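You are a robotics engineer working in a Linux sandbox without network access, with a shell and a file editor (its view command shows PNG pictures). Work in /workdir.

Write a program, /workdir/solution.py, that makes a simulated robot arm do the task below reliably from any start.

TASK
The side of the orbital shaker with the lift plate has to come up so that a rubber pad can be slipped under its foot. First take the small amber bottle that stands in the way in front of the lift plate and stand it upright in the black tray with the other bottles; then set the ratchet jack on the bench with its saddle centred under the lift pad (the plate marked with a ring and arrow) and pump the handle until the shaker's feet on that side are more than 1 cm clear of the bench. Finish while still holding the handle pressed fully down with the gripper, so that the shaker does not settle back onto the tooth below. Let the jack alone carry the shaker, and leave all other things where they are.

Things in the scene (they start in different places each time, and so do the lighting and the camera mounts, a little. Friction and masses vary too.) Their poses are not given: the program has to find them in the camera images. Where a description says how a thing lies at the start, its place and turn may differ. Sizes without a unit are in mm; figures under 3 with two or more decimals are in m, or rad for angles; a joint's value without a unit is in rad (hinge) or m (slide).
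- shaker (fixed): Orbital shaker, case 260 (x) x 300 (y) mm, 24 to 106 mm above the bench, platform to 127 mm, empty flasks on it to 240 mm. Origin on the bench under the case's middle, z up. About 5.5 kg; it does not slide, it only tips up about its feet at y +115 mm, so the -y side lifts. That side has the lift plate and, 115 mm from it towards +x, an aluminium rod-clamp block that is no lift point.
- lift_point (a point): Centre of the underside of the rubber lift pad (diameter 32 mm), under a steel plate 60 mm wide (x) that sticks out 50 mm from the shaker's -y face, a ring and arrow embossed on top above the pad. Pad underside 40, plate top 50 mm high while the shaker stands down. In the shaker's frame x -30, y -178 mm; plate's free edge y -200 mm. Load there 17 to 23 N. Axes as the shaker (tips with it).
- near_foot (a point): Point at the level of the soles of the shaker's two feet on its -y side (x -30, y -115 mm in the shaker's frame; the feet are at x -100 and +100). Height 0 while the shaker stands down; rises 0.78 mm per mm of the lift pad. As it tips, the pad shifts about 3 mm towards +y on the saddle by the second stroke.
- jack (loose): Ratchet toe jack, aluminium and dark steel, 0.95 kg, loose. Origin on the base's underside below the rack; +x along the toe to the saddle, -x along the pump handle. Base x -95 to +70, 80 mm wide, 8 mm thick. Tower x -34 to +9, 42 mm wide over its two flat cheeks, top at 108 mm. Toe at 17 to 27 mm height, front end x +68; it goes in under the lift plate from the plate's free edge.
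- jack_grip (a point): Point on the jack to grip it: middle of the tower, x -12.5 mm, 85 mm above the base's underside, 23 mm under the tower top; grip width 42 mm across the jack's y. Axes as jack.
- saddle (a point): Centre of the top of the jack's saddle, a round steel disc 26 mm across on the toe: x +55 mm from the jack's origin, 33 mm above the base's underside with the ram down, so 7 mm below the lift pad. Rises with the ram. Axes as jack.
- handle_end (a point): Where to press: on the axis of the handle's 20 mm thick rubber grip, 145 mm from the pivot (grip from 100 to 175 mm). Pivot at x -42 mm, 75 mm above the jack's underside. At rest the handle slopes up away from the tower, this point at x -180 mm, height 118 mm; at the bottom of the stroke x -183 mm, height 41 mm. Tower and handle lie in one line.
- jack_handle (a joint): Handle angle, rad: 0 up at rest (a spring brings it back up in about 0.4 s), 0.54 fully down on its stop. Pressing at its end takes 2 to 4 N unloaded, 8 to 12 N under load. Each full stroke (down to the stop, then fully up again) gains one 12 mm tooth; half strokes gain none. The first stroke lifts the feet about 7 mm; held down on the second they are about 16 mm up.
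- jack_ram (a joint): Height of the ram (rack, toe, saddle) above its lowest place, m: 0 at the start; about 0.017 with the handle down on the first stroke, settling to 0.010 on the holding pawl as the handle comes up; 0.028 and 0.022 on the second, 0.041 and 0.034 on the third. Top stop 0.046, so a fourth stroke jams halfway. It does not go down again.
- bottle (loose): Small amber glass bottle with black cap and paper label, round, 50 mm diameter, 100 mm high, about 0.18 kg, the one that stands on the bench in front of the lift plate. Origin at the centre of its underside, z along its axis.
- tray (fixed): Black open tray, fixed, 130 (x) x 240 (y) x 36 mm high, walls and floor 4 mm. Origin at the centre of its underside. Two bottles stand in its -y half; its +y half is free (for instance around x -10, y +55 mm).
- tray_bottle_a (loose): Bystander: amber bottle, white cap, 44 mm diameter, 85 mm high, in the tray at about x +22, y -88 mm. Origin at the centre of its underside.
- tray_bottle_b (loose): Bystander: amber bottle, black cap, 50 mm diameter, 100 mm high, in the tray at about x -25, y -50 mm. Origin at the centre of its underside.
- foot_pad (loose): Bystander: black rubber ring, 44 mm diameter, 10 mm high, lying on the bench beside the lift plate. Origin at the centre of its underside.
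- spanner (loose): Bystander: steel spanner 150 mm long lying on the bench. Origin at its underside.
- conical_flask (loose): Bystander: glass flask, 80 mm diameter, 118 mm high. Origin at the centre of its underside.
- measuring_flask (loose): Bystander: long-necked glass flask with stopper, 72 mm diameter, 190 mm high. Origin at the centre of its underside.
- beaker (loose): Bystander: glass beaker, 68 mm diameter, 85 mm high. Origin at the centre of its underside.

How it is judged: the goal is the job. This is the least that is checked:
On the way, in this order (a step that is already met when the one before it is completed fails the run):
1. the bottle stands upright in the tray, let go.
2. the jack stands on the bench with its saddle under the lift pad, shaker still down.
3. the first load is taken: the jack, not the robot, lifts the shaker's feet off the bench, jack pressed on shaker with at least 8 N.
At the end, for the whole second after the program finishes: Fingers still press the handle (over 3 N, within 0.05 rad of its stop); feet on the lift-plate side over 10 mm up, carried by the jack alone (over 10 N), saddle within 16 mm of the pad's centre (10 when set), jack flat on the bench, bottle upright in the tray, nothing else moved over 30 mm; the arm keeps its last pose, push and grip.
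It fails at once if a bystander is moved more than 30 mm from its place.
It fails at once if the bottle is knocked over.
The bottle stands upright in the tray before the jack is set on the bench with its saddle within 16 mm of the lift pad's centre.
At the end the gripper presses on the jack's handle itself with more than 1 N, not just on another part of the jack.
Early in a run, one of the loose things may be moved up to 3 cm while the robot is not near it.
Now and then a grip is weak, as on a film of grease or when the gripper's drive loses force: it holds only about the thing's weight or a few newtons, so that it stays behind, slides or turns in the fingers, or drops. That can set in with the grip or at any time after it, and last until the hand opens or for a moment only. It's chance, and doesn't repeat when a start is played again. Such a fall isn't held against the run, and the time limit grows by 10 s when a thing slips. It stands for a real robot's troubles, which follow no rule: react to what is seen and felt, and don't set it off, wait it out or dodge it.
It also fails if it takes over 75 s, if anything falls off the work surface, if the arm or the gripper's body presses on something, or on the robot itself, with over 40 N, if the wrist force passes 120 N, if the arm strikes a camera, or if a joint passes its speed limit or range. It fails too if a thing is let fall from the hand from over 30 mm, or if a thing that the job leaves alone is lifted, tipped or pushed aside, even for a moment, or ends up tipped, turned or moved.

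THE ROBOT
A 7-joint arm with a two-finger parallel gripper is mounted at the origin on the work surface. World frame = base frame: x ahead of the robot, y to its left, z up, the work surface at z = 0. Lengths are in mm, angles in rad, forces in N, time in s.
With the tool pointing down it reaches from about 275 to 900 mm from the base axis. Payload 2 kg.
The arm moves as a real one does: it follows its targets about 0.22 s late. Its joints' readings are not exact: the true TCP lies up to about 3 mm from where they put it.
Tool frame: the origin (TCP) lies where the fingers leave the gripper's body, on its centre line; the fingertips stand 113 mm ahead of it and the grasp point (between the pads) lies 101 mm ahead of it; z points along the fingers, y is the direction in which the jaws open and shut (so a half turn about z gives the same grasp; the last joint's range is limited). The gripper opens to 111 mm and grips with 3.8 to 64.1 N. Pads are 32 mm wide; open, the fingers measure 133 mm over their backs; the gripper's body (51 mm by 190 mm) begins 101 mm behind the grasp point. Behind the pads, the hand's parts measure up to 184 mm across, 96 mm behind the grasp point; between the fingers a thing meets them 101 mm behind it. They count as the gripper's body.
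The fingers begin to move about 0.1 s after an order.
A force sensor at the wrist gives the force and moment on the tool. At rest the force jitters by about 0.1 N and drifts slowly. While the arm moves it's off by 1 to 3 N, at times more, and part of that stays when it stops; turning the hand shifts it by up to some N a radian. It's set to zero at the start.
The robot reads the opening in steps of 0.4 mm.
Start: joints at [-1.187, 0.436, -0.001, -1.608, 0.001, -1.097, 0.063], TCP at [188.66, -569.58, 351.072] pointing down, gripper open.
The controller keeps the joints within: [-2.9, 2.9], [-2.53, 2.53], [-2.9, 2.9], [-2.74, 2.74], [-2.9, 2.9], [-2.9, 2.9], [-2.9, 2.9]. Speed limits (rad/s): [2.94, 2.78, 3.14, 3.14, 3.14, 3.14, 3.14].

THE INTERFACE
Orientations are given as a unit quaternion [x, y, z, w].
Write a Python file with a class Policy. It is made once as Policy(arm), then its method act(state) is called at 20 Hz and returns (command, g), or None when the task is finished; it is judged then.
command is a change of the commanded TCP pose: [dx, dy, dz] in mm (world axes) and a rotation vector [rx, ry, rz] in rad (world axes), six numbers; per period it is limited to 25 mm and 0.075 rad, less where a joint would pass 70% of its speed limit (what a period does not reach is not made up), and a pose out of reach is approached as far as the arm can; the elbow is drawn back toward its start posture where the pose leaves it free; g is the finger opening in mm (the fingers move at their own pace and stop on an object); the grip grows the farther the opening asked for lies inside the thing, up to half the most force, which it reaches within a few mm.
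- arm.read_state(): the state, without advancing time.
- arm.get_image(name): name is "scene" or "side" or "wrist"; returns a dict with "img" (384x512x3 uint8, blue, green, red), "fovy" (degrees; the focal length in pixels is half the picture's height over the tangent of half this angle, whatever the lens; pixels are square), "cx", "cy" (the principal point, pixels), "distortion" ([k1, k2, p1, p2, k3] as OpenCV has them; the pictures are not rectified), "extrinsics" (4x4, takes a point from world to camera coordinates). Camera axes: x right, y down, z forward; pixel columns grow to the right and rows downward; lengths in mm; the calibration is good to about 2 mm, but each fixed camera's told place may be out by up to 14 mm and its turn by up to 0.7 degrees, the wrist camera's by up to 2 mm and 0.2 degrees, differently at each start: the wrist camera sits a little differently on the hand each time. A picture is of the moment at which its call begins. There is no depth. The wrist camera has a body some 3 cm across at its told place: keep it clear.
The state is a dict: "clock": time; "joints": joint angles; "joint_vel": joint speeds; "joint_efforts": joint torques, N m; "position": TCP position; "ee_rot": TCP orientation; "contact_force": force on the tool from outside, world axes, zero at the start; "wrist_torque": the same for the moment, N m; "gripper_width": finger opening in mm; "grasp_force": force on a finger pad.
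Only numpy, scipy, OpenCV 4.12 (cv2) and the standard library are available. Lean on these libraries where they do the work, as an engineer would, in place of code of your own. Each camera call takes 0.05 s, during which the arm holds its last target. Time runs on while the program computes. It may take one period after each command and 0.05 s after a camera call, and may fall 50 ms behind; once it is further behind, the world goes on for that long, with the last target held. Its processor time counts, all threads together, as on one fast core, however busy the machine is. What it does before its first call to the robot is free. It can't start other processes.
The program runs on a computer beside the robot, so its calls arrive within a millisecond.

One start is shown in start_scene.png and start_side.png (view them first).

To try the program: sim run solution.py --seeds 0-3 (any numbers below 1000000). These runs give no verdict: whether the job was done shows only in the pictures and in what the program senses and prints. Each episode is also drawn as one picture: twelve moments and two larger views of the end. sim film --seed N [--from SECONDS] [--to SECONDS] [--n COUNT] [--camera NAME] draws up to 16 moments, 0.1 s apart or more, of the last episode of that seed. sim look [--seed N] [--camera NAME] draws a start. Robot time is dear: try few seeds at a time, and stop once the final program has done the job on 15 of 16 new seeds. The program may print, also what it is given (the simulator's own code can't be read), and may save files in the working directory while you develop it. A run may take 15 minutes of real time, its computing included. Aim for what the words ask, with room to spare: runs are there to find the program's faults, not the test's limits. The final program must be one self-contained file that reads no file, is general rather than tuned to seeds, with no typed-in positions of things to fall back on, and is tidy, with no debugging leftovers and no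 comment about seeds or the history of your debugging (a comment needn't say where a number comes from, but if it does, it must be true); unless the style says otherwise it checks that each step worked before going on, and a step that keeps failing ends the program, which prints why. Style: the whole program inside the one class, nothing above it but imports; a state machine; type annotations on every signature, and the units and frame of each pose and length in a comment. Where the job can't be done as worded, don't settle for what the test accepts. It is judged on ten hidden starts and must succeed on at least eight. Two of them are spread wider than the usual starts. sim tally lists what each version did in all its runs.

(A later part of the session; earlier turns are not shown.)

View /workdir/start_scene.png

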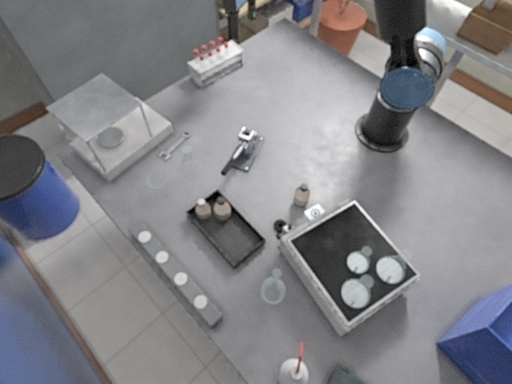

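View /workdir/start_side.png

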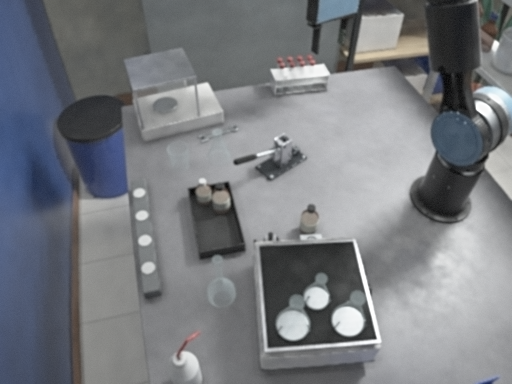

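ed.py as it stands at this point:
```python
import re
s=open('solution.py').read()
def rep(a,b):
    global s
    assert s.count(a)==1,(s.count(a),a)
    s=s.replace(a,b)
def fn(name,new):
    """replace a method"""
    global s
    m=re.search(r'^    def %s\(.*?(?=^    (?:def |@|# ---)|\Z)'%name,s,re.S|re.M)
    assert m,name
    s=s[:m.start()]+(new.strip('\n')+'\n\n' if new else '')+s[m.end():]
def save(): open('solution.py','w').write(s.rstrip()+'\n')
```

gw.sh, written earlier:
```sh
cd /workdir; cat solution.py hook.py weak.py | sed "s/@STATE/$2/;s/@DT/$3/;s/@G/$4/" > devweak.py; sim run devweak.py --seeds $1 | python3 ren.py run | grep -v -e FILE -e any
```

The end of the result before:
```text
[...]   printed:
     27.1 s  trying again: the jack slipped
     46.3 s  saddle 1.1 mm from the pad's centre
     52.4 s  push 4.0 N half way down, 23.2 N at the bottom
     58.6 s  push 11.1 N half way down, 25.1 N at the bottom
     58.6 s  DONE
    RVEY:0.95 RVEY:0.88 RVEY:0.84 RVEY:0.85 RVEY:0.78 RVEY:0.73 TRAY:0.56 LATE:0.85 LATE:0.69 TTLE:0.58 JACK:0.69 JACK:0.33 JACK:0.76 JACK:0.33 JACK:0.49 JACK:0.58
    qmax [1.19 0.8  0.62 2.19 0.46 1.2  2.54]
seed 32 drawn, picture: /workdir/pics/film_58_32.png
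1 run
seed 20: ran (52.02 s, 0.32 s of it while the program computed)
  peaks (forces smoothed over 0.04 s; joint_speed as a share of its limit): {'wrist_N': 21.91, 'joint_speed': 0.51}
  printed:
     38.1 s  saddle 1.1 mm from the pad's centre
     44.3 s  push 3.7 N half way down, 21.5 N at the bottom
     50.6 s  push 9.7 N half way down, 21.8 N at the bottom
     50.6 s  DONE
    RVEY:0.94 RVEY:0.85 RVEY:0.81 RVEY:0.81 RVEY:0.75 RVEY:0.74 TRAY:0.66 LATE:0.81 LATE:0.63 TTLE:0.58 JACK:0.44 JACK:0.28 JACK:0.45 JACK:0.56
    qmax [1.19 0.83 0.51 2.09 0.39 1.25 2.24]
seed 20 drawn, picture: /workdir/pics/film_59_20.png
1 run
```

```bash
cd /workdir; bash gw.sh 21 CARRY_BOTTLE 0 51; bash gw.sh 22 CARRY_BOTTLE 2.0 50.4; sim tally | tail -3; cat solution.py
```

```text
seed 21: ran (60.08 s, 0.33 s of it while the program computed)
  peaks (forces smoothed over 0.04 s; joint_speed as a share of its limit): {'wrist_N': 24.5, 'joint_speed': 0.5}
  printed:
     12.2 s  trying again: the bottle slipped
     12.8 s  trying again: the bottle is not in the tray
     46.3 s  saddle 0.8 mm from the pad's centre
     52.4 s  push 3.7 N half way down, 22.1 N at the bottom
     58.6 s  push 10.4 N half way down, 23.7 N at the bottom
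     58.6 s  DONE
    RVEY:0.93 RVEY:0.65 RVEY:0.86 RVEY:0.80 RVEY:0.76 RVEY:0.70 TRAY:0.74 LATE:0.85 LATE:0.71 TTLE:0.74 TTLE:0.60 JACK:0.46 JACK:0.32 JACK:0.53 JACK:0.59
    qmax [1.19 0.81 0.61 2.16 0.46 1.21 2.17]
seed 21 drawn, picture: /workdir/pics/film_60_21.png
1 run
seed 22: ran (55.52 s, 0.37 s of it while the program computed)
  peaks (forces smoothed over 0.04 s; joint_speed as a share of its limit): {'wrist_N': 23.7, 'joint_speed': 0.36}
  printed:
     12.8 s  trying again: the bottle slipped
     13.4 s  trying again: the bottle is not in the tray
     41.6 s  saddle 0.5 mm from the pad's centre
     47.8 s  push 2.8 N half way down, 23.2 N at the bottom
     54.1 s  push 10.2 N half way down, 23.4 N at the bottom
     54.1 s  DONE
    RVEY:0.85 RVEY:0.93 RVEY:0.69 RVEY:0.67 RVEY:0.51 RVEY:0.58 TRAY:0.57 LATE:0.87 LATE:0.62 TTLE:0.65 TTLE:0.57 JACK:0.65 JACK:0.27 JACK:0.50 JACK:0.59
    qmax [1.19 0.81 0.21 2.14 0.13 1.19 1.91]
seed 22 drawn, picture: /workdir/pics/film_61_22.png
1 run
version 16, devweak.py: 1 runs, on seeds 21; peak wrist force 24 N, highest fall 0 mm, largest shift of a thing to be left alone 0 mm
version 17, devweak.py: 1 runs, on seeds 22; peak wrist force 24 N, highest fall 37 mm, largest shift of a thing to be left alone 0 mm
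The program as it stands hasn't run.
from __future__ import annotations

from collections import Counter
from enum import Enum, auto
from typing import Any, Callable, Generator, Iterable, NamedTuple, Optional, Sequence

import cv2
import numpy as np
from numpy.lib.stride_tricks import sliding_window_view
from scipy.optimize import minimize
from scipy.spatial.transform import Rotation


class Policy:
    """Puts the bottle in the tray, sets the jack under the shaker's lift pad and pumps it.

    Each state is a generator that yields one command per period and returns the next state.
    Lengths are in mm, angles in rad, forces in N, times in s. A "pose" is a 4x4 matrix from a
    thing's frame to the world frame (the robot's base, z up, bench at z = 0) unless a comment
    says otherwise. The hand always points down; its "yaw" is the world heading of the tool's
    x axis, the side on which the wrist camera sits.
    """

    class State(Enum):
        SURVEY = auto()
        FIND_TRAY = auto()
        FIND_PLATE = auto()
        GRIP_BOTTLE = auto()
        CARRY_BOTTLE = auto()
        FIND_BOTTLE = auto()
        FIND_JACK = auto()
        GRIP_JACK = auto()
        CARRY_JACK = auto()
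        INSERT_JACK = auto()
        PUMP = auto()
        DONE = auto()
        FAILED = auto()

    class View(NamedTuple):
        """One picture, prepared for matching. Pixels to be ignored are NaN."""
        light: np.ndarray       # log brightness
        amber: np.ndarray       # redness, on a like scale
        extrinsics: np.ndarray  # 4x4, world frame to camera frame, mm
        focal: float            # pixels
        centre: np.ndarray      # principal point, pixels
        k1: float               # radial distortion

    class Model(NamedTuple):
        """A thing's edges: rows of x, y, z (mm, its own frame) and the level unit vector
        that points to the side on which the view's channel is the higher."""
        edges: np.ndarray
        channel: str
        least_score: float      # a poorer match is not believed

    class Mark(NamedTuple):
        """A place on a held thing that is watched for slip."""
        point: tuple[float, float, float]  # mm, tool frame
        size: tuple[int, int]              # pixels, the patch around it

    Command = tuple[np.ndarray, float]  # change of TCP pose (mm, rad, world axes), opening (mm)
    Test = Callable[[], bool]

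    PERIOD = 0.05               # s
    TRIES = 4                   # failures of one step that end the program
    CONTRAST = 0.35             # step in a view's channel that counts as a full edge

    # The hand: lengths in mm along the tool's z axis from the TCP.
    GRASP_DEPTH = 101.0
    TIP_DEPTH = 113.0
    TOUCH = 4.5                 # N, rise in the wrist force that shows a held thing standing
    OPEN = 111.0                # mm, widest opening
    YAW_RANGE = (-2.55, 2.8)    # rad, hand yaw less the TCP's bearing, that the last joint allows
    LOOK_HEIGHT = 270.0         # mm, world z of the TCP for travel and close pictures
    TRAY_LOOK_HEIGHT = 340.0    # mm, world z of the TCP from which the whole tray is seen

    # Paces: top speed in mm/s, acceleration in mm/s^2, turn rate in rad/s.
    FREE = (420.0, 1400.0, 1.4)
    LADEN = (200.0, 600.0, 1.2)
    NEAR = (80.0, 400.0, 0.5)

    # The shaker: mm, its own frame.
    LIFT_POINT = (-30.0, -178.0)
    SHAKER_BOXES = ((-130.0, 130.0, -150.0, 150.0), (65.0, 135.0, -180.0, -150.0))  # case, rod clamp
    SHAKER_TOP = 127.0

    # The tray and the bottle: mm, each in its own frame.
    TRAY_HALF = np.array([65.0, 120.0])
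    TRAY_RIM = 36.0
    TRAY_FLOOR = 4.0
    TRAY_SPOT = (-6.0, 56.0)
    BOTTLE_WIDTH = 50.0
    BOTTLE_GRIP = 45.0          # height of the grip
    BOTTLE_GRIP_HIGH = 53.0     # the same with the fingertips above the tray's rim

    # The jack: mm, its own frame.
    JACK_WIDTH = 42.0
    JACK_SHUT = 34.0            # opening ordered: full grip, but too wide to enter the tower's slot
    JACK_GRIP = (-12.5, 0.0, 85.0)
    SADDLE = (55.0, 0.0, 33.0)
    PIVOT = (-42.0, 0.0, 75.0)
    HANDLE_LENGTH = 145.0       # from the pivot to where it is pressed
    HANDLE_RADIUS = 10.0
    HANDLE_UP = 0.30            # rad above level, at rest
    HANDLE_CREEP = -0.19        # rad above level, from where the stop is felt for
    HANDLE_DOWN = -0.24         # rad above level, on the stop
    JACK_LIFT = 42.0            # mm above the bench when carried: the handle clears the glassware
    TURNING_REACH = 400.0       # mm from the robot's axis: the jack is drawn in no nearer than this
    JACK_HOVER = 3.5            # mm above the bench when slid in: half the room under the pad
    STAND_OFF = 60.0            # mm from the pad at which the jack is lowered
    SADDLE_TOLERANCE = 4.5      # mm between the saddle's centre and the pad's

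    # The edge of the bottle's cap, the top of the jack's tower and the two bolts of its base
    # that lie under the camera (mm, tool frame; pixels).
    CAP_MARK = Mark((10.0, 0.0, 55.0), (49, 49))
    TOWER_MARK = Mark((16.0, 0.0, 78.0), (61, 33))
    BOLT_MARKS = (Mark((71.0, -28.5, 176.0), (25, 25)), Mark((71.0, 28.5, 176.0), (25, 25)))

    # Pushes on the handle, N.
    LOADED_PUSH = 5.8           # between that of an idle and of a loaded stroke
    STOP_RISE = 4.0             # above the push of the stroke: the stop is reached
    HOLD_RISE = 8.0             # the same, kept on the stop; well short of tipping the jack
    PUSH_LIMIT = 24.0           # before the stop, this means that something is in the way
    MOST_STROKES = 3            # a fourth would jam

    def __init__(self, arm: Any) -> None:
        cv2.setNumThreads(1)
        self.arm = arm
        self._build_models()
        self.sensed: dict[str, Any] = {}
        self.target = np.zeros(3)       # where the TCP is meant to be, mm, world frame
        self.yaw = 0.0                  # meant yaw of the hand, rad, not wrapped
        self.opening = self.OPEN        # ordered finger opening, mm
        self.failures: Counter[str] = Counter()
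        # Poses (mm, world frame), filled in from the pictures. The plate's frame has the
        # shaker's axes and its origin on the bench under the lift pad's centre.
        self.tray = self.plate = self.bottle = self.jack = np.eye(4)
        self.berth = np.eye(4)          # where the jack is to stand, mm, world frame
        self.in_hand = np.eye(4)        # the held jack's pose, mm, hand frame
        self.strokes = 0                # strokes that reached the stop
        self.machine = self._run()

    def act(self, state: dict[str, Any]) -> Optional[Command]:
        self.sensed = state
        return next(self.machine, None)

    # ------------------------------------------------------------------ state machine

    def _run(self) -> Generator[Command, None, None]:
        self.target, self.yaw = self._position(), self._heading(self._tool())
        handlers = {
            self.State.SURVEY: self._survey,
            self.State.FIND_TRAY: self._find_tray,
            self.State.FIND_PLATE: self._find_plate,
            self.State.GRIP_BOTTLE: self._grip_bottle,
            self.State.CARRY_BOTTLE: self._carry_bottle,
            self.State.FIND_BOTTLE: self._find_bottle,
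            self.State.FIND_JACK: self._find_jack,
            self.State.GRIP_JACK: self._grip_jack,
            self.State.CARRY_JACK: self._carry_jack,
            self.State.INSERT_JACK: self._insert_jack,
            self.State.PUMP: self._pump,
        }
        state = self.State.SURVEY
        while state in handlers:
            self._say(state.name)
            state = yield from handlers[state]()
        self._say(state.name)

    def _say(self, text: str) -> None:
        print(f"{self.sensed['clock']:5.1f} s  {text}")

    def _retry(self, why: str, state: State) -> State:
        """Counts a failure; gives the state to try again from, or FAILED if it keeps failing."""
        self.failures[why] += 1
        if self.failures[why] >= self.TRIES:
            self._say(f"giving up after {self.TRIES} tries: {why}")
            return self.State.FAILED
        self._say(f"trying again: {why}")
        return state

    def _survey(self) -> Generator[Command, None, State]:
        """Finds shaker, tray and jack to some 25 mm with the fixed cameras."""
        yield from self._wait(self.PERIOD)
        views = [self._view(name) for name in ("scene", "side")]
        found = []
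        # Each thing found is blanked out as a box (half sizes and height, mm, its own frame).
        for name, model, step, (x, y, top) in (("shaker", self.shaker_model, 8.0, (155, 175, self.SHAKER_TOP)),
                                               ("tray", self.tray_outline, 8.0, (85, 140, self.TRAY_RIM)),
                                               ("jack", self.jack_outline, 5.0, (0, 0, 0))):
            pose = self._find_anywhere(views, model, step)
            if pose is None:
                return self._retry(f"{name} not seen by the fixed cameras", self.State.SURVEY)
            found.append(pose)
            for view in views:
                self._blank(view, self._box(pose, (-x, x), (-y, y), (0, top)))
        shaker, self.tray, self.jack = found
        self.plate = shaker @ self._pose(self.LIFT_POINT, 0.0)
        return self.State.FIND_TRAY

    def _find_tray(self) -> Generator[Command, None, State]:
        """Measures the tray from above and tells its free half from the one with the bottles."""
        yaw = self._nearer_yaw(self.tray, np.pi / 2)
        view = yield from self._look(self.tray[:2, 3] - 25 * self._unit(yaw), yaw, self.TRAY_LOOK_HEIGHT)
        tray = self._find_near(view, self.tray_model, self.tray, 60.0, 0.2, 3.0)
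        if tray is None:
            return self._retry("tray not seen from the wrist", self.State.FIND_TRAY)
        halves = [tray, tray @ self._pose((0, 0), np.pi)]
        half_area = np.stack(np.meshgrid(np.arange(-50, 51, 5), np.arange(20, 111, 5), [57]), -1)[:, :, 0]
        amber = [np.nanmean(self._sample(view, "amber", self._at(half, half_area))) for half in halves]
        self.tray = halves[int(np.argmin(amber))]
        return self.State.FIND_PLATE

    def _find_plate(self) -> Generator[Command, None, State]:
        """Measures the lift plate and the bottle in front of it in one picture."""
        view = yield from self._look(self._at(self.plate, (0, -15, 0))[:2], self._hand_yaw(self.plate, -np.pi / 2))
        plate = self._find_near(view, self.plate_model, self.plate, 50.0, 0.12, 1.25)
        if plate is None:
            return self._retry("lift plate not seen", self.State.FIND_PLATE)
        self.plate = plate
        self.berth = self._plan_berth()
        self.bottle = plate @ self._pose((0, -60), 0.0)
        bottle = self._find_near(view, self.bottle_model, self.bottle, 65.0, 0.0, 2.0)
        if bottle is None:
            return self._retry("bottle not seen", self.State.FIND_BOTTLE)
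        self.bottle = bottle
        return self.State.GRIP_BOTTLE

    def _grip_bottle(self) -> Generator[Command, None, State]:
        """Grips the bottle's body, higher up if the fingers would otherwise meet the tray's wall."""
        beside_wall = abs(self._outside_tray(self.bottle[:3, 3])) < 65
        point = (0.0, 0.0, self.BOTTLE_GRIP_HIGH if beside_wall else self.BOTTLE_GRIP)
        if not (yield from self._grip(self.bottle, point, self.BOTTLE_WIDTH, 0.0, self.yaw)):
            return self._retry("no grip on the bottle", self.State.FIND_BOTTLE)
        return self.State.CARRY_BOTTLE

    def _carry_bottle(self) -> Generator[Command, None, State]:
        """Carries the bottle to the tray's free half and stands it there. If it slips it is put
        down where it is, or, over the tray's wall, taken on into the tray."""
        standing = self.target[2]  # world z of the TCP, bottle on the bench
        spot = self._at(self.tray, (*self.TRAY_SPOT, 0))[:2]
        via, lift = self._bottle_route(self.target[:2], spot)
        height, yaw = standing + lift, self._nearer_yaw(self.tray, np.pi / 2)
        slipped = self._slip_watch(self.BOTTLE_WIDTH, [self.CAP_MARK], lambda view: view.amber)
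        held = yield from self._lift(height, slipped)
        held = held and (yield from self._move((*spot, height), yaw, self.LADEN, [(*via, height)], slipped))
        over_tray = self._outside_tray(self.target) < self.BOTTLE_WIDTH / 2 + 8 and self.target[2] > height - 5
        if not held and over_tray and self._holding():
            yield from self._move((*spot, height), self.yaw, self.LADEN, [(*self.target[:2], height + 20)])
        yield from self._settle(2.0)
        held = held and not slipped()
        floor = self.TRAY_FLOOR if self._outside_tray(self.target) < 0 else 0.0
        yield from self._set_down(standing + floor, slipped if held else None)
        self.bottle = self._pose(self._position()[:2], 0.0)
        yield from self._let_go(self.BOTTLE_WIDTH)
        return self.State.FIND_BOTTLE if held else self._retry("the bottle slipped", self.State.FIND_BOTTLE)

    def _find_bottle(self) -> Generator[Command, None, State]:
        """Looks for the bottle where it was left; goes on only if it stands in the tray."""
< truncated lines 288-597 >
... np.ndarray:
        """The hand frame: an upright pose on the bench under the TCP with the hand's measured yaw."""
        return self._pose(self._position()[:2], self._heading(self._tool()))

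    def _force(self) -> np.ndarray:
        """Measured force on the tool, N, world axes."""
        return np.array(self.sensed["contact_force"], float)

    def _step(self, target: Sequence[float], yaw: float) -> Command:
        """The command that shifts the meant TCP position (mm, world frame) and yaw to these."""
        change = np.r_[np.asarray(target) - self.target, 0.0, 0.0, yaw - self.yaw]
        self.target, self.yaw = np.array(target, float), yaw
        return change, self.opening

    def _wait(self, seconds: float) -> Generator[Command, None, None]:
        for _ in range(round(seconds / self.PERIOD)):
            yield self._step(self.target, self.yaw)

    def _move(self, goal: Sequence[float], yaw: float, pace: Sequence[float], via: Iterable[Sequence[float]] = (),
              slipped: Optional[Test] = None, bumped: Optional[Test] = None) -> Generator[Command, None, bool]:
        """Eases the TCP through the via points to the goal (mm, world frame); says if it got there.
        On a bump it goes back to where the arm is; on a slip it runs out without reversing."""
        path = np.array([self.target, *via, goal], float)
        covered = np.r_[0, np.cumsum(np.linalg.norm(np.diff(path, axis=0), axis=1) + 1e-6)]
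        start, turn = self.yaw, yaw - self.yaw
        speed, acceleration, rate = pace
        seconds = max(1.5 * covered[-1] / speed, np.sqrt(6 * covered[-1] / acceleration),
                      1.5 * abs(turn) / rate, np.sqrt(1.5 * abs(turn) / rate))
        for time in np.linspace(0, 1, int(seconds / self.PERIOD) + 2)[1:]:
            if bumped and bumped():
                yield self._step(self._position(), self.yaw)
                return False
            if slipped and slipped():
                yield self._step((self._position() + self.target) / 2, self.yaw)
                return False
            share = time * time * (3 - 2 * time)
            yield self._step([np.interp(share * covered[-1], covered, axis) for axis in path.T], start + share * turn)
        return True

    def _settle(self, tolerance: float) -> Generator[Command, None, None]:
        """Waits for the arm and trims the command until the TCP is within tolerance (mm) of its target."""
        yield from self._wait(0.25)
        for _ in range(20):
            error = self.target - self._position()
            twist = self._wrap(self.yaw - self._heading(self._tool()))
            if np.linalg.norm(error) < tolerance and abs(twist) < 0.01 * tolerance:
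                return
            yield 0.15 * np.r_[error, 0.0, 0.0, twist], self.opening

    def _until_fingers_stop(self) -> Generator[Command, None, None]:
        yield from self._wait(0.2)
        for _ in range(20):
            before = self.sensed["gripper_width"]
            yield from self._wait(0.1)
            if abs(self.sensed["gripper_width"] - before) < 0.5:
                return

    def _look(self, over: np.ndarray, yaw: float, height: float = LOOK_HEIGHT) -> Generator[Command, None, View]:
        """Takes a wrist picture with the open hand over a place (xy, mm, world frame)."""
        self.opening = self.OPEN
        yield from self._move((*over, height), yaw, self.FREE)
        yield from self._settle(3.0)
        return self._view("wrist")

    # ------------------------------------------------------------------ geometry

    @staticmethod
    def _pose(position: Sequence[float], yaw: float) -> np.ndarray:
        """An upright pose from xy or xyz (mm) and a turn about z (rad)."""
        pose = np.eye(4)
        pose[:2, :2] = [[np.cos(yaw), -np.sin(yaw)], [np.sin(yaw), np.cos(yaw)]]
        pose[:len(position), 3] = position
        return pose

    @staticmethod
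    def _heading(pose: np.ndarray) -> float:
        return float(np.arctan2(pose[1, 0], pose[0, 0]))

    @staticmethod
    def _unit(heading: float) -> np.ndarray:
        return np.array([np.cos(heading), np.sin(heading)])

    @staticmethod
    def _wrap(angle: float) -> float:
        return float((angle + np.pi) % (2 * np.pi) - np.pi)

    @staticmethod
    def _at(pose: np.ndarray, points: Sequence[float] | np.ndarray) -> np.ndarray:
        """Points (mm) from a pose's own frame to the world frame."""
        return np.asarray(points, float) @ pose[:3, :3].T + pose[:3, 3]

    @staticmethod
    def _within(pose: np.ndarray, points: np.ndarray) -> np.ndarray:
        """Points (mm) from the world frame to a pose's own frame."""
        return (points - pose[:3, 3]) @ pose[:3, :3]

    @classmethod
    def _box(cls, pose: np.ndarray, xs: Sequence[float], ys: Sequence[float], zs: Sequence[float]) -> np.ndarray:
        """Corners (mm, world frame) of a box given in a pose's own frame."""
        return cls._at(pose, [(x, y, z) for x in xs for y in ys for z in zs])

    # ------------------------------------------------------------------ models

    @staticmethod
    def _line(a: Sequence[float], b: Sequence[float], z: float, count: int) -> np.ndarray:
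        """Edge rows from a to b (xy) at height z (mm, thing's frame), bright on the right."""
        span = np.subtract(b, a)
        along = span / np.linalg.norm(span)
        points = a + np.outer((np.arange(count) + 0.5) / count, span)
        return np.c_[points, np.tile([z, along[1], -along[0]], (count, 1))]

    @classmethod
    def _dark_rectangle(cls, xs: Sequence[float], ys: Sequence[float], z: float, gap: float) -> np.ndarray:
        """Edge rows, gap apart, round a dark rectangle at height z (mm, thing's frame)."""
        corners = [(xs[0], ys[0]), (xs[1], ys[0]), (xs[1], ys[1]), (xs[0], ys[1]), (xs[0], ys[0])]
        return np.vstack([cls._line(a, b, z, round(np.linalg.norm(np.subtract(b, a)) / gap))
                          for a, b in zip(corners, corners[1:])])

    @staticmethod
    def _disc(centre: Sequence[float], radius: float, count: int, bright: bool) -> np.ndarray:
        """Edge rows round a bright or a dark level disc (mm, thing's frame)."""
        angle = np.linspace(0, 2 * np.pi, count, endpoint=False)
        out = np.c_[np.cos(angle), np.sin(angle)]
        return np.c_[centre[:2] + radius * out, np.full(count, centre[2]), -out if bright else out]

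    def _build_models(self) -> None:
        """The things' edges, in mm, each in its own frame."""
        line, rectangle, disc = self._line, self._dark_rectangle, self._disc
        mat = rectangle((-117, 117), (-127, 127), self.SHAKER_TOP, 25)
        flasks = [disc((x, y, 132), radius, 8, True) for x, y, radius in ((-60, 85, 33), (60, 85, 33), (0, 22, 28))]
        self.shaker_model = self.Model(np.vstack([mat, *flasks]), "light", 0.5)

        self.tray_model = self.Model(rectangle((-65, 65), (-120, 120), self.TRAY_RIM, 10), "light", 0.3)
        # Seen aslant, the tray's outline is a little larger than its section at half height.
        self.tray_outline = self.Model(rectangle((-68, 68), (-129, 129), self.TRAY_RIM / 2, 20), "light", 0.35)

        mark = [disc((0, 0, 50.5), 14.4, 28, False), disc((0, 0, 50.5), 11.8, 28, True),
                line((1.5, -8), (1.5, 1), 50.5, 4), line((-1.5, 1), (-1.5, -8), 50.5, 4)]
        border = [line((30, -22), (-30, -22), 50, 10), line((-30, -22), (-30, 15), 50, 5), line((30, 15), (30, -22), 50, 5)]
        self.plate_model = self.Model(np.vstack(mark + border), "light", 0.3)

        body, cap = disc((0, 0, 57), 25, 32, True), disc((0, 0, 100), 11.5, 16, False)
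        self.bottle_model = self.Model(np.vstack([body, cap]), "amber", 0.3)

        rubber = np.array([(self.PIVOT[0] - r * np.cos(self.HANDLE_UP), side * self.HANDLE_RADIUS,
                            self.PIVOT[2] + r * np.sin(self.HANDLE_UP), 0, side)
                           for r in np.linspace(110, 170, 7) for side in (-1, 1)])
        self.jack_outline = self.Model(np.vstack([rectangle((-95, 70), (-40, 40), 4, 20), rubber]), "light", 0.4)
        bolts = [disc((x, y, 10), 5.2, 12, True) for x in (-85, 60) for y in (-30, 30)]
        slot = [line((-22, -15), (9, -15), 108, 6), line((9, 15), (-22, 15), 108, 6), line((-22, 15), (-22, -15), 108, 6)]
        self.jack_model = self.Model(np.vstack([rectangle((-95, 70), (-40, 40), 8, 10), rubber, *bolts, *slot,
                                                disc(self.SADDLE, 13, 20, True)]), "light", 0.25)

    # ------------------------------------------------------------------ vision

    def _view(self, camera: str, hide_hand: bool = True) -> View:
        """Takes a picture and prepares it for matching."""
        shot = self.arm.get_image(camera)
        blue, green, red = cv2.split(cv2.GaussianBlur(shot["img"].astype(np.float32), (0, 0), 0.7) + 8)
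        view = self.View(np.log(blue + green + red), 4 * np.log(red / green), np.asarray(shot["extrinsics"], float),
                         red.shape[0] / 2 / np.tan(np.radians(shot["fovy"]) / 2),
                         np.array([shot["cx"], shot["cy"]]), shot["distortion"][0])
        if camera == "wrist" and hide_hand:
            tool, gap = self._tool(), self.sensed["gripper_width"] / 2  # boxes in mm, tool frame
            self._blank(view, self._box(tool, (-26, 27), (-95, 95), (-20, 4)))
            for side in (-1, 1):
                self._blank(view, self._box(tool, (-18, 18), (side * (gap - 2), side * (gap + 14)), (0, self.TIP_DEPTH + 2)))
        return view

    def _blank(self, view: View, corners: np.ndarray) -> None:
        """Hides the convex body with these corners (mm, world frame) from matching."""
        hull = cv2.convexHull(self._project(view, corners)).astype(np.int32)
        for channel in (view.light, view.amber):
            cv2.fillConvexPoly(channel, hull, np.nan)

    @staticmethod
    def _project(view: View, points: np.ndarray) -> np.ndarray:
        """Pixels at which points (mm, world frame) are seen."""
        seen = points @ view.extrinsics[:3, :3].T + view.extrinsics[:3, 3]
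        ray = seen[..., :2] / np.maximum(seen[..., 2:], 1.0)
        radius2 = np.minimum(ray[..., :1] ** 2 + ray[..., 1:] ** 2, 1.0)
        return (view.centre + view.focal * ray * (1 + view.k1 * radius2)).astype(np.float32)

    def _sample(self, view: View, channel: str, points: np.ndarray) -> np.ndarray:
        """A channel's values at a 2-D array of points (mm, world frame)."""
        return cv2.remap(getattr(view, channel), self._project(view, points), None, cv2.INTER_LINEAR,
                         borderMode=cv2.BORDER_CONSTANT, borderValue=np.nan)

    def _probes(self, model: Model, pose: np.ndarray, spread: float) -> np.ndarray:
        """Points (mm, world frame) spread mm to the high and to the low side of each edge."""
        side = np.c_[model.edges[:, 3:] * spread, np.zeros(len(model.edges))]
        return self._at(pose, np.stack([model.edges[:, :3] + side, model.edges[:, :3] - side]))

    def _score(self, view: View, model: Model, pose: np.ndarray, spread: float) -> float:
        """How well the model at this pose matches the view: 1 if every edge is there in full."""
        high, low = self._sample(view, model.channel, self._probes(model, pose, spread))
        return float(np.nansum(np.tanh((high - low) / self.CONTRAST)) / len(high))

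    def _search(self, view: View, model: Model, centre: np.ndarray, reach: float | Sequence[float],
                yaws: np.ndarray, step: float) -> np.ndarray:
        """The best pose on the bench on a grid of this step within reach of centre (mm, world frame)."""
        cells = np.ceil(np.broadcast_to(reach, 2) / step).astype(int)
        margin = int(np.linalg.norm(model.edges[:, :2], axis=1).max() / step) + 3
        xs, ys = (middle + step * np.arange(-n - margin, n + margin + 1) for middle, n in zip(centre, cells))
        heights, layer = np.unique(np.round(model.edges[:, 2] / step) * step, return_inverse=True)
        plans = np.stack([self._sample(view, model.channel, np.stack(np.broadcast_arrays(xs[:, None], ys, z), -1))
                          for z in heights])
        windows = sliding_window_view(plans, 2 * cells + 1, axis=(1, 2))
        best, best_score = np.eye(4), -np.inf
        for yaw in yaws:
            cell = np.round(self._probes(model, self._pose((0, 0), yaw), step)[..., :2] / step).astype(int) + margin
            high, low = windows[layer, cell[..., 0], cell[..., 1]]
            contrast = np.clip(high - low, -self.CONTRAST, self.CONTRAST).reshape(len(high), -1)
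            scores = cv2.patchNaNs(contrast, 0).mean(axis=0).reshape(high.shape[1:])
            peak = np.unravel_index(scores.argmax(), scores.shape)
            if scores[peak] > best_score:
                best, best_score = self._pose(centre + step * (peak - cells), yaw), scores[peak]
        return best

    def _fit(self, view: View, model: Model, pose: np.ndarray, spread: float,
             axes: Sequence[int] = (0, 1, 5)) -> tuple[np.ndarray, float]:
        """Polishes a pose along some of its own axes (x, y, z, then turns about them); gives its score too."""
        def moved(values: np.ndarray) -> np.ndarray:
            change, shift = np.zeros(6), np.eye(4)  # mm; turns as mm at a lever of 60 mm
            change[list(axes)] = values
            shift[:3, :3], shift[:3, 3] = cv2.Rodrigues(change[3:] / 60)[0], change[:3]
            return pose @ shift

        simplex = np.vstack([np.zeros(len(axes)), 1.5 * spread * np.eye(len(axes))])
        result = minimize(lambda values: -self._score(view, model, moved(values), spread), simplex[0],
                          method="Nelder-Mead", options={"initial_simplex": simplex, "xatol": 0.1, "fatol": 1e-3})
        return moved(result.x), -result.fun

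    def _find_anywhere(self, views: Sequence[View], model: Model, step: float) -> Optional[np.ndarray]:
        """The best match in any of the views, over the bench ahead of the robot (mm, world frame)."""
        matches = []
        for view in views:
            rough = self._search(view, model, np.array([540.0, 0.0]), (330, 540), np.arange(0, 2 * np.pi, 0.1), step)
            matches.append(self._fit(view, model, rough, 5.0))
        pose, score = max(matches, key=lambda match: match[1])
        return pose if score > model.least_score else None

    def _find_near(self, view: View, model: Model, guess: np.ndarray, reach: float, turn: float,
                   step: float) -> Optional[np.ndarray]:
        """The match within reach (mm) and turn (rad) of a guessed pose, if it is good enough."""
        yaws = self._heading(guess) + np.linspace(-turn, turn, 2 * int(turn / 0.05) + 1)
        axes = (0, 1, 5) if turn else (0, 1)
        pose = self._search(view, model, guess[:2, 3], reach, yaws, step)
        for spread in (step, 1.2):
            pose, score = self._fit(view, model, pose, spread, axes)
        return pose if score > model.least_score else None
```

```bash
cd /workdir; cat > e9.py <<'E'
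from ed import *
rep('''        # Each thing found is blanked out as a box (half sizes and height, mm, its own frame).''','''        # Each thing found is blanked out for the next search (half sizes and height, mm, its own frame).''')
rep("5.0, (0, 0, 0))):","5.0, (95, 40, 108))):")
rep('''    # The hand: lengths in mm along the tool's z axis from the TCP.
    GRASP_DEPTH = 101.0
    TIP_DEPTH = 113.0
''','''    # The hand.
    GRASP_DEPTH = 101.0         # mm, tool z of the point between the pads
    TIP_DEPTH = 113.0           # mm, tool z of the fingertips
''')
rep('''        half_area = np.stack(''','''        # The +y half at the height of the bottles' shoulders, mm, tray frame.
        half_area = np.stack(''')
rep('''        self.bottle = plate @ self._pose((0, -60), 0.0)''','''        self.bottle = plate @ self._pose((0, -60), 0.0)  # middle of the area searched, mm, plate frame''')
rep('''    def _say(self, text: str) -> None:
''','''    def _say(self, text: str) -> None:
        """Prints a line of progress with the time."""
''')
rep('''    def _heading(pose: np.ndarray) -> float:
''','''    def _heading(pose: np.ndarray) -> float:
        """World heading (rad) of a pose's x axis."""
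''')
rep('''    def _unit(heading: float) -> np.ndarray:
''','''    def _unit(heading: float) -> np.ndarray:
        """Unit vector (xy, world axes) along a heading (rad)."""
''')
rep('''    def _until_fingers_stop(self) -> Generator[Command, None, None]:
''','''    def _until_fingers_stop(self) -> Generator[Command, None, None]:
        """Waits until the opening changes by under 0.5 mm in 0.1 s."""
''')
rep('''    def _wait(self, seconds: float) -> Generator[Command, None, None]:
''','''    def _wait(self, seconds: float) -> Generator[Command, None, None]:
        """Holds the present target."""
''')
save()
E
python3 e9.py; sed -n 285,450p solution.py; awk 'length>125' solution.py
```

```bash
cd /workdir; sed -n 450,600p solution.py
```

```text
        miss = np.linalg.norm(self._within(self.plate, self._at(jack, self.SADDLE))[:2])
        self._say(f"saddle {miss:.1f} mm from the pad's centre")
        if miss < self.SADDLE_TOLERANCE or self.strokes > 0:  # a loaded jack is not moved again
            return self.State.PUMP
        return self._retry("the saddle is not centred", self.State.GRIP_JACK)

    def _grip_jack(self) -> Generator[Command, None, State]:
        """Grips the jack's tower and notes how the jack sits in the hand."""
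        if not (yield from self._grip(self.jack, self.JACK_GRIP, self.JACK_WIDTH, self.JACK_SHUT, self._jack_yaw())):
            return self._retry("no grip on the jack", self.State.FIND_JACK)
        self.jack, _ = self._fit(self._view("wrist"), self.jack_model, self.jack, 1.2)
        self.in_hand = np.linalg.inv(self._hand()) @ self.jack
        return self.State.INSERT_JACK if self._at_plate() else self.State.CARRY_JACK

    def _carry_jack(self) -> Generator[Command, None, State]:
        """Draws the jack towards the robot, out from among the things around it, turns it there
        and stands it in line in front of the plate."""
        standing = self.target[2]  # world z of the TCP, jack on the bench
        start = self.target[:2]
        goal, yaw = self._hand_for_jack(self.STAND_OFF)
        legs = []  # TCP xy (mm, world frame) and yaw
        if np.linalg.norm(goal - start) > 100 or abs(yaw - self.yaw) > 0.5:
            reach = np.linalg.norm(start)
            drawn = start * (1 - np.clip(reach - self.TURNING_REACH, 0, 100) / reach)
            legs.append((drawn, self.yaw))
            if abs(yaw - self.yaw) > 0.5:
                legs.append((0.3 * drawn + 0.7 * goal, yaw))
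        legs.append((goal, yaw))
        height, slipped = standing + self.JACK_LIFT, self._jack_watch()
        held = yield from self._lift(height, slipped)
        for place, heading in legs:
            held = held and (yield from self._move((*place, height), heading, self.LADEN, slipped=slipped))
        yield from self._set_down(standing, slipped if held else None)
        if held and not slipped():
            return self.State.INSERT_JACK
        yield from self._leave_jack()
        return self._retry("the jack slipped", self.State.FIND_JACK)

    def _insert_jack(self) -> Generator[Command, None, State]:
        """Slides the jack in just above the bench until its saddle is under the pad."""
        standing = self._position()[2]  # world z of the TCP, jack on the bench
        slipped = self._jack_watch()
        yield from self._move((*self.target[:2], standing + self.JACK_HOVER), self.yaw, self.NEAR)
        yield from self._settle(0.7)
        goal, yaw = self._hand_for_jack(0.0)
        clear = yield from self._move((*goal, self.target[2]), yaw, self.NEAR, (), slipped, self._bump_watch(12.0))
        if clear:
            yield from self._settle(0.7)
        yield from self._set_down(standing)
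        yield from self._leave_jack()
        if not clear:
            return self._retry("the jack slipped or caught on the way in", self.State.FIND_JACK)
        return self.State.FIND_JACK

    def _pump(self) -> Generator[Command, None, State]:
        """One stroke with the shut fingertips. Without a tooth gained the saddle meets the pad only
        late in the stroke, so a load felt half way down shows that this stroke lifts high enough."""
        self.opening = 0.0
        above = self._over_handle(self.HANDLE_UP) + (0, 0, 8)
        yield from self._move(above, self.yaw, self.LADEN)
        yield from self._until_fingers_stop()
        yield from self._settle(1.0)
        rest = self._force()[2]
        felt: list[tuple[float, float]] = []  # world z of the TCP (mm), push (N)

        def blocked() -> bool:
            felt.append((self._position()[2], self._force()[2] - rest))
            return felt[-1][1] > self.PUSH_LIMIT

        arc = [self._over_handle(slope) for slope in np.linspace(self.HANDLE_UP, self.HANDLE_CREEP, 8)]
        on_stop = yield from self._move(arc[-1], self.yaw, self.NEAR, arc[:-1], bumped=blocked)
        on_stop = on_stop and (yield from self._press_on_stop())
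        self.strokes += on_stop
        half_way = [push for z, push in felt if abs(z - self._over_handle(0.05)[2]) < 8]
        load = float(np.median(half_way)) if half_way else 0.0
        self._say(f"push {load:.1f} N half way down, {self._force()[2] - rest:.1f} N at the bottom")
        if on_stop and self.strokes >= 2 and load > self.LOADED_PUSH:
            return self.State.DONE
        if self.strokes >= self.MOST_STROKES:
            self._say("giving up: the jack does not take the shaker's weight")
            return self.State.FAILED
        yield from self._move(above, self.yaw, self.LADEN, [point for point in arc[::-1] if point[2] > self.target[2]])
        yield from self._wait(0.4)
        if on_stop:
            return self.State.PUMP
        yield from self._move((*above[:2], self.LOOK_HEIGHT), self.yaw, self.FREE)
        return self._retry("the handle did not reach its stop", self.State.FIND_JACK)

    def _press_on_stop(self) -> Generator[Command, None, bool]:
        """Creeps on along the handle's arc until the push rises against the stop, and steadies it
        there; says if that worked."""
        slope = self.HANDLE_CREEP
        pushes = []  # N, world z

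        def rise() -> float:
            return float(np.mean(pushes[-2:]) - np.median(pushes[:6]))

        while len(pushes) < 6 or rise() < self.STOP_RISE:
            slope -= 0.3 / self.HANDLE_LENGTH
            if slope < self.HANDLE_DOWN - 0.09:
                return False
            yield self._step(self._over_handle(slope), self.yaw)
            pushes.append(self._force()[2])
        for _ in range(14):
            yield self._step(self.target + (0, 0, np.clip(0.02 * (rise() - self.HOLD_RISE), -0.2, 0.2)), self.yaw)
            pushes.append(self._force()[2])
        return rise() > self.STOP_RISE

    # ------------------------------------------------------------------ planning

    def _hand_yaw(self, pose: np.ndarray, turn: float) -> float:
        """Hand yaw (rad) at the given turn from a pose's x axis, counted from the pose's bearing."""
        bearing = np.arctan2(pose[1, 3], pose[0, 3])
        return float(bearing + self._wrap(self._heading(pose) + turn - bearing))

    def _nearer_yaw(self, pose: np.ndarray, turn: float) -> float:
        """That hand yaw (rad), or the one a half turn from it, whichever is nearer the present."""
        return min((self._hand_yaw(pose, turn), self._hand_yaw(pose, turn + np.pi)), key=lambda yaw: abs(yaw - self.yaw))

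    def _jack_yaw(self) -> float:
        """Hand yaw (rad) for the jack: camera over the handle if the last joint allows it."""
        yaw = self._hand_yaw(self.jack, np.pi)
        low, high = np.add(self.YAW_RANGE, np.arctan2(self.jack[1, 3], self.jack[0, 3]))
        return yaw if low < yaw < high else self._hand_yaw(self.jack, 0.0)

    def _outside_tray(self, points: np.ndarray) -> np.ndarray:
        """How far points (mm, world frame) lie outside the tray's walls, mm; negative inside."""
        return (np.abs(self._within(self.tray, points)[..., :2]) - self.TRAY_HALF).max(axis=-1)

    def _plan_berth(self) -> np.ndarray:
        """The jack's pose (mm, world frame) with its saddle under the pad: square to the plate, or
        skewed just enough for its base and its handle to clear the tray."""
        # Points on the jack's centre line (mm, its own frame), back to where they lie at the
        # stand-off, and the room in mm that the base or the pressed handle needs about them.
        spine = np.array([(x, 0.0, 0.0) for x in range(0, -281, -20)])
        needs = np.where(spine[:, 0] > -170, 55.0, 35.0)
        berths = [self.plate @ self._pose((0, 0), np.pi / 2 + skew) @ self._pose((-self.SADDLE[0], 0), 0.0)
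                  for skew in sorted(np.linspace(-0.35, 0.35, 15), key=abs)]
        return max(berths, key=lambda berth: min(0.0, (self._outside_tray(self._at(berth, spine)) - needs).min()))

    def _hand_for_jack(self, back: float) -> tuple[np.ndarray, float]:
        """TCP xy (mm, world frame) and yaw (rad) that put the held jack back mm short of its berth."""
        hand = self.berth @ self._pose((-back, 0), 0.0) @ np.linalg.inv(self.in_hand)
        return hand[:2, 3], self._hand_yaw(hand, 0.0)

    def _at_plate(self) -> bool:
        """Whether the jack stands in line before or under the plate, so that it can be slid in."""
        x, y, _ = self._within(self.berth, self.jack[:3, 3])
        skew = self._wrap(self._heading(self.jack) - self._heading(self.berth))
        return bool(x > -self.STAND_OFF - 20 and abs(y) < 35 and abs(skew) < 0.5)

    def _over_handle(self, slope: float) -> np.ndarray:
        """TCP position (mm, world frame) at which the fingertips hold the handle at this slope."""
        along, up = np.array([-np.cos(slope), 0, np.sin(slope)]), np.array([np.sin(slope), 0, np.cos(slope)])
        touch = self.PIVOT + self.HANDLE_LENGTH * along + self.HANDLE_RADIUS * up
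        return self._at(self.jack, touch) + (0, 0, self.TIP_DEPTH + 8 * abs(np.tan(slope)))

    def _bottle_route(self, start: np.ndarray, end: np.ndarray) -> tuple[np.ndarray, float]:
        """Via point (xy) and height of the bottle's underside (mm, world frame) for the way to the tray:
        low and round the shaker's corner if there is room, otherwise over it."""
        shaker = self.plate @ self._pose(np.negative(self.LIFT_POINT), 0.0)
        boxes = [(shaker, box) for box in self.SHAKER_BOXES] + [(self.tray, (-60, 50, -115, -15))]
        offsets = np.arange(-150.0, 151.0, 10.0)
        vias = (start + end) / 2 + np.stack(np.meshgrid(offsets, offsets), -1).reshape(-1, 1, 2)
        share = np.linspace(0, 1, 16)[:, None]
        paths = np.concatenate([start + share * (vias - start), vias + share * (end - vias)], axis=1)
```

```text
        paths = np.concatenate([start + share * (vias - start), vias + share * (end - vias)], axis=1)
        paths = np.concatenate([paths, np.zeros_like(paths[..., :1])], axis=-1)
        room = np.full(len(vias), 65.0)
        for pose, (x0, x1, y0, y1) in boxes:
            local = self._within(pose, paths)[..., :2]
            room = np.minimum(room, np.linalg.norm(local - np.clip(local, (x0, y0), (x1, y1)), axis=-1).min(axis=1))
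        length = np.linalg.norm(np.diff(paths, axis=1), axis=-1).sum(axis=1)
        best = np.argmax(room - 0.1 * length)
        if room[best] < 48:
            return start, self.SHAKER_TOP + 15
        return vias[best, 0], self.TRAY_RIM + 18

    # ------------------------------------------------------------------ handling

    def _grip(self, pose: np.ndarray, point: Sequence[float], width: float, shut: float,
              yaw: float) -> Generator[Command, None, bool]:
        """Grips a thing of this width (mm) from above at a point (mm, its own frame), ordering the
        opening shut (mm); says if it holds it."""
        goal = self._at(pose, point) + (0, 0, self.GRASP_DEPTH)
        self.opening = width + 30
        yield from self._move((*goal[:2], self.LOOK_HEIGHT - 25), yaw, self.FREE)
        yield from self._settle(2.0)
        if (yield from self._move(goal, yaw, self.LADEN, bumped=self._bump_watch(15.0))):
            yield from self._settle(1.0)
            self.opening = shut
            yield from self._until_fingers_stop()
            if abs(self.sensed["gripper_width"] - width) < 4:
                return True
        yield from self._let_go(width)
        return False

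    def _holding(self) -> bool:
        """Whether anything keeps the fingers from shutting as ordered."""
        return bool(self.sensed["gripper_width"] > self.opening + 4)

    def _lift(self, height: float, slipped: Test) -> Generator[Command, None, bool]:
        """Lifts a little to see that the thing comes along, then on to this world z (mm) of the TCP."""
        yield from self._move(self.target + (0, 0, 10), self.yaw, self.NEAR)
        yield from self._wait(0.3)
        return (yield from self._move((*self.target[:2], height), self.yaw, self.LADEN, slipped=slipped))

    def _let_go(self, width: float) -> Generator[Command, None, None]:
        """Opens the fingers clear of a thing of this width (mm) and rises straight up."""
        self.opening = width + 20
        for _ in range(30):
            if self.sensed["gripper_width"] > width + 10:
                break
            yield from self._wait(self.PERIOD)
        yield from self._move((*self.target[:2], self.LOOK_HEIGHT), self.yaw, self.FREE)

    def _leave_jack(self) -> Generator[Command, None, None]:
        """Lets the jack go and notes where to look for it."""
        self.jack = self._hand() @ self.in_hand
        yield from self._let_go(self.JACK_WIDTH)

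    def _set_down(self, expected: float, slipped: Optional[Test] = None) -> Generator[Command, None, None]:
        """Lowers what is held until it is felt to stand; expected is the TCP's world z (mm) then.
        It goes fast to just above that only while a slip test shows the thing in its place."""
        fast_to = expected + (4 if slipped else 65)
        if self._holding() and self.target[2] > fast_to:
            yield from self._move((*self.target[:2], fast_to), self.yaw, self.LADEN, slipped=slipped)
        yield from self._wait(0.3)
        rest = self._force()[2]
        while self._holding() and self._force()[2] - rest < self.TOUCH and self.target[2] > expected - 7:
            yield self._step(self.target - (0, 0, 0.9 if self.target[2] > expected + 6 else 0.4), self.yaw)
        yield self._step((*self.target[:2], self._position()[2] + 0.8), self.yaw)
        yield from self._wait(0.15)

    def _bump_watch(self, limit: float) -> Test:
        """A test for a change of the wrist force by over limit (N) from what it is now."""
        rest = self._force()
        return lambda: bool(np.linalg.norm(self._force() - rest) > limit)

    def _jack_watch(self) -> Test:
        """A slip test for the jack, by edge strength, as its metal shines differently as it turns.
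        The bolts at the toe's end are no use: the plate comes over them."""
        def edge_strength(view: Policy.View) -> np.ndarray:
            return np.sqrt(cv2.magnitude(cv2.Sobel(view.light, -1, 1, 0), cv2.Sobel(view.light, -1, 0, 1)))

        over_handle = self.in_hand[0, 0] < 0
        return self._slip_watch(self.JACK_WIDTH, [self.TOWER_MARK, *(self.BOLT_MARKS if over_handle else ())], edge_strength)

    def _slip_watch(self, width: float, marks: Sequence[Mark], feature: Callable[[View], np.ndarray]) -> Test:
        """A test for the held thing having left its place in the fingers: the opening is no longer
        its width (mm), or one of its marks has shifted in this feature of the wrist picture. The
        jaws let it shift only up or down the picture."""
        play = np.array([1, 20])  # pixels across and down the picture that a patch is looked for
        view = self._view("wrist", hide_hand=False)
        pixels = self._project(view, self._at(self._tool(), [mark.point for mark in marks])).tolist()
        first = feature(view)
        patches = [cv2.getRectSubPix(first, mark.size, pixel) for mark, pixel in zip(marks, pixels)]
        last_look = self.sensed["clock"]
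        gone = False

        def slipped() -> bool:
            nonlocal last_look, gone
            gone = gone or abs(self.sensed["gripper_width"] - width) > 4
            if not gone and self.sensed["clock"] - last_look > 0.17:
                last_look = self.sensed["clock"]
                picture = feature(self._view("wrist", hide_hand=False))
                for mark, pixel, patch in zip(marks, pixels, patches):
                    around = cv2.getRectSubPix(picture, mark.size + 2 * play, pixel)
                    _, likeness, _, corner = cv2.minMaxLoc(cv2.matchTemplate(around, patch, cv2.TM_CCOEFF_NORMED))
                    gone = gone or likeness < 0.4 or abs(corner[1] - play[1]) > 3
            return gone

        return slipped

    # ------------------------------------------------------------------ motion

    def _position(self) -> np.ndarray:
        """Measured TCP position, mm, world frame."""
        return np.array(self.sensed["position"], float)

    def _tool(self) -> np.ndarray:
        """Measured pose of the tool, mm, world frame."""
        pose = self._pose(self._position(), 0.0)
        pose[:3, :3] = Rotation.from_quat(self.sensed["ee_rot"]).as_matrix()
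        return pose

    def _hand(self) -> np.ndarray:
        """The hand frame: an upright pose on the bench under the TCP with the hand's measured yaw."""
        return self._pose(self._position()[:2], self._heading(self._tool()))

    def _force(self) -> np.ndarray:
        """Measured force on the tool, N, world axes."""
        return np.array(self.sensed["contact_force"], float)

    def _step(self, target: Sequence[float], yaw: float) -> Command:
        """The command that shifts the meant TCP position (mm, world frame) and yaw to these."""
        change = np.r_[np.asarray(target) - self.target, 0.0, 0.0, yaw - self.yaw]
        self.target, self.yaw = np.array(target, float), yaw
        return change, self.opening

    def _wait(self, seconds: float) -> Generator[Command, None, None]:
        """Holds the present target."""
        for _ in range(round(seconds / self.PERIOD)):
            yield self._step(self.target, self.yaw)

    def _move(self, goal: Sequence[float], yaw: float, pace: Sequence[float], via: Iterable[Sequence[float]] = (),
              slipped: Optional[Test] = None, bumped: Optional[Test] = None) -> Generator[Command, None, bool]:
        """Eases the TCP through the via points to the goal (mm, world frame); says if it got there.
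        On a bump it goes back to where the arm is; on a slip it runs out without reversing."""
        path = np.array([self.target, *via, goal], float)
        covered = np.r_[0, np.cumsum(np.linalg.norm(np.diff(path, axis=0), axis=1) + 1e-6)]
        start, turn = self.yaw, yaw - self.yaw
        speed, acceleration, rate = pace
        seconds = max(1.5 * covered[-1] / speed, np.sqrt(6 * covered[-1] / acceleration),
                      1.5 * abs(turn) / rate, np.sqrt(1.5 * abs(turn) / rate))
        for time in np.linspace(0, 1, int(seconds / self.PERIOD) + 2)[1:]:
            if bumped and bumped():
```

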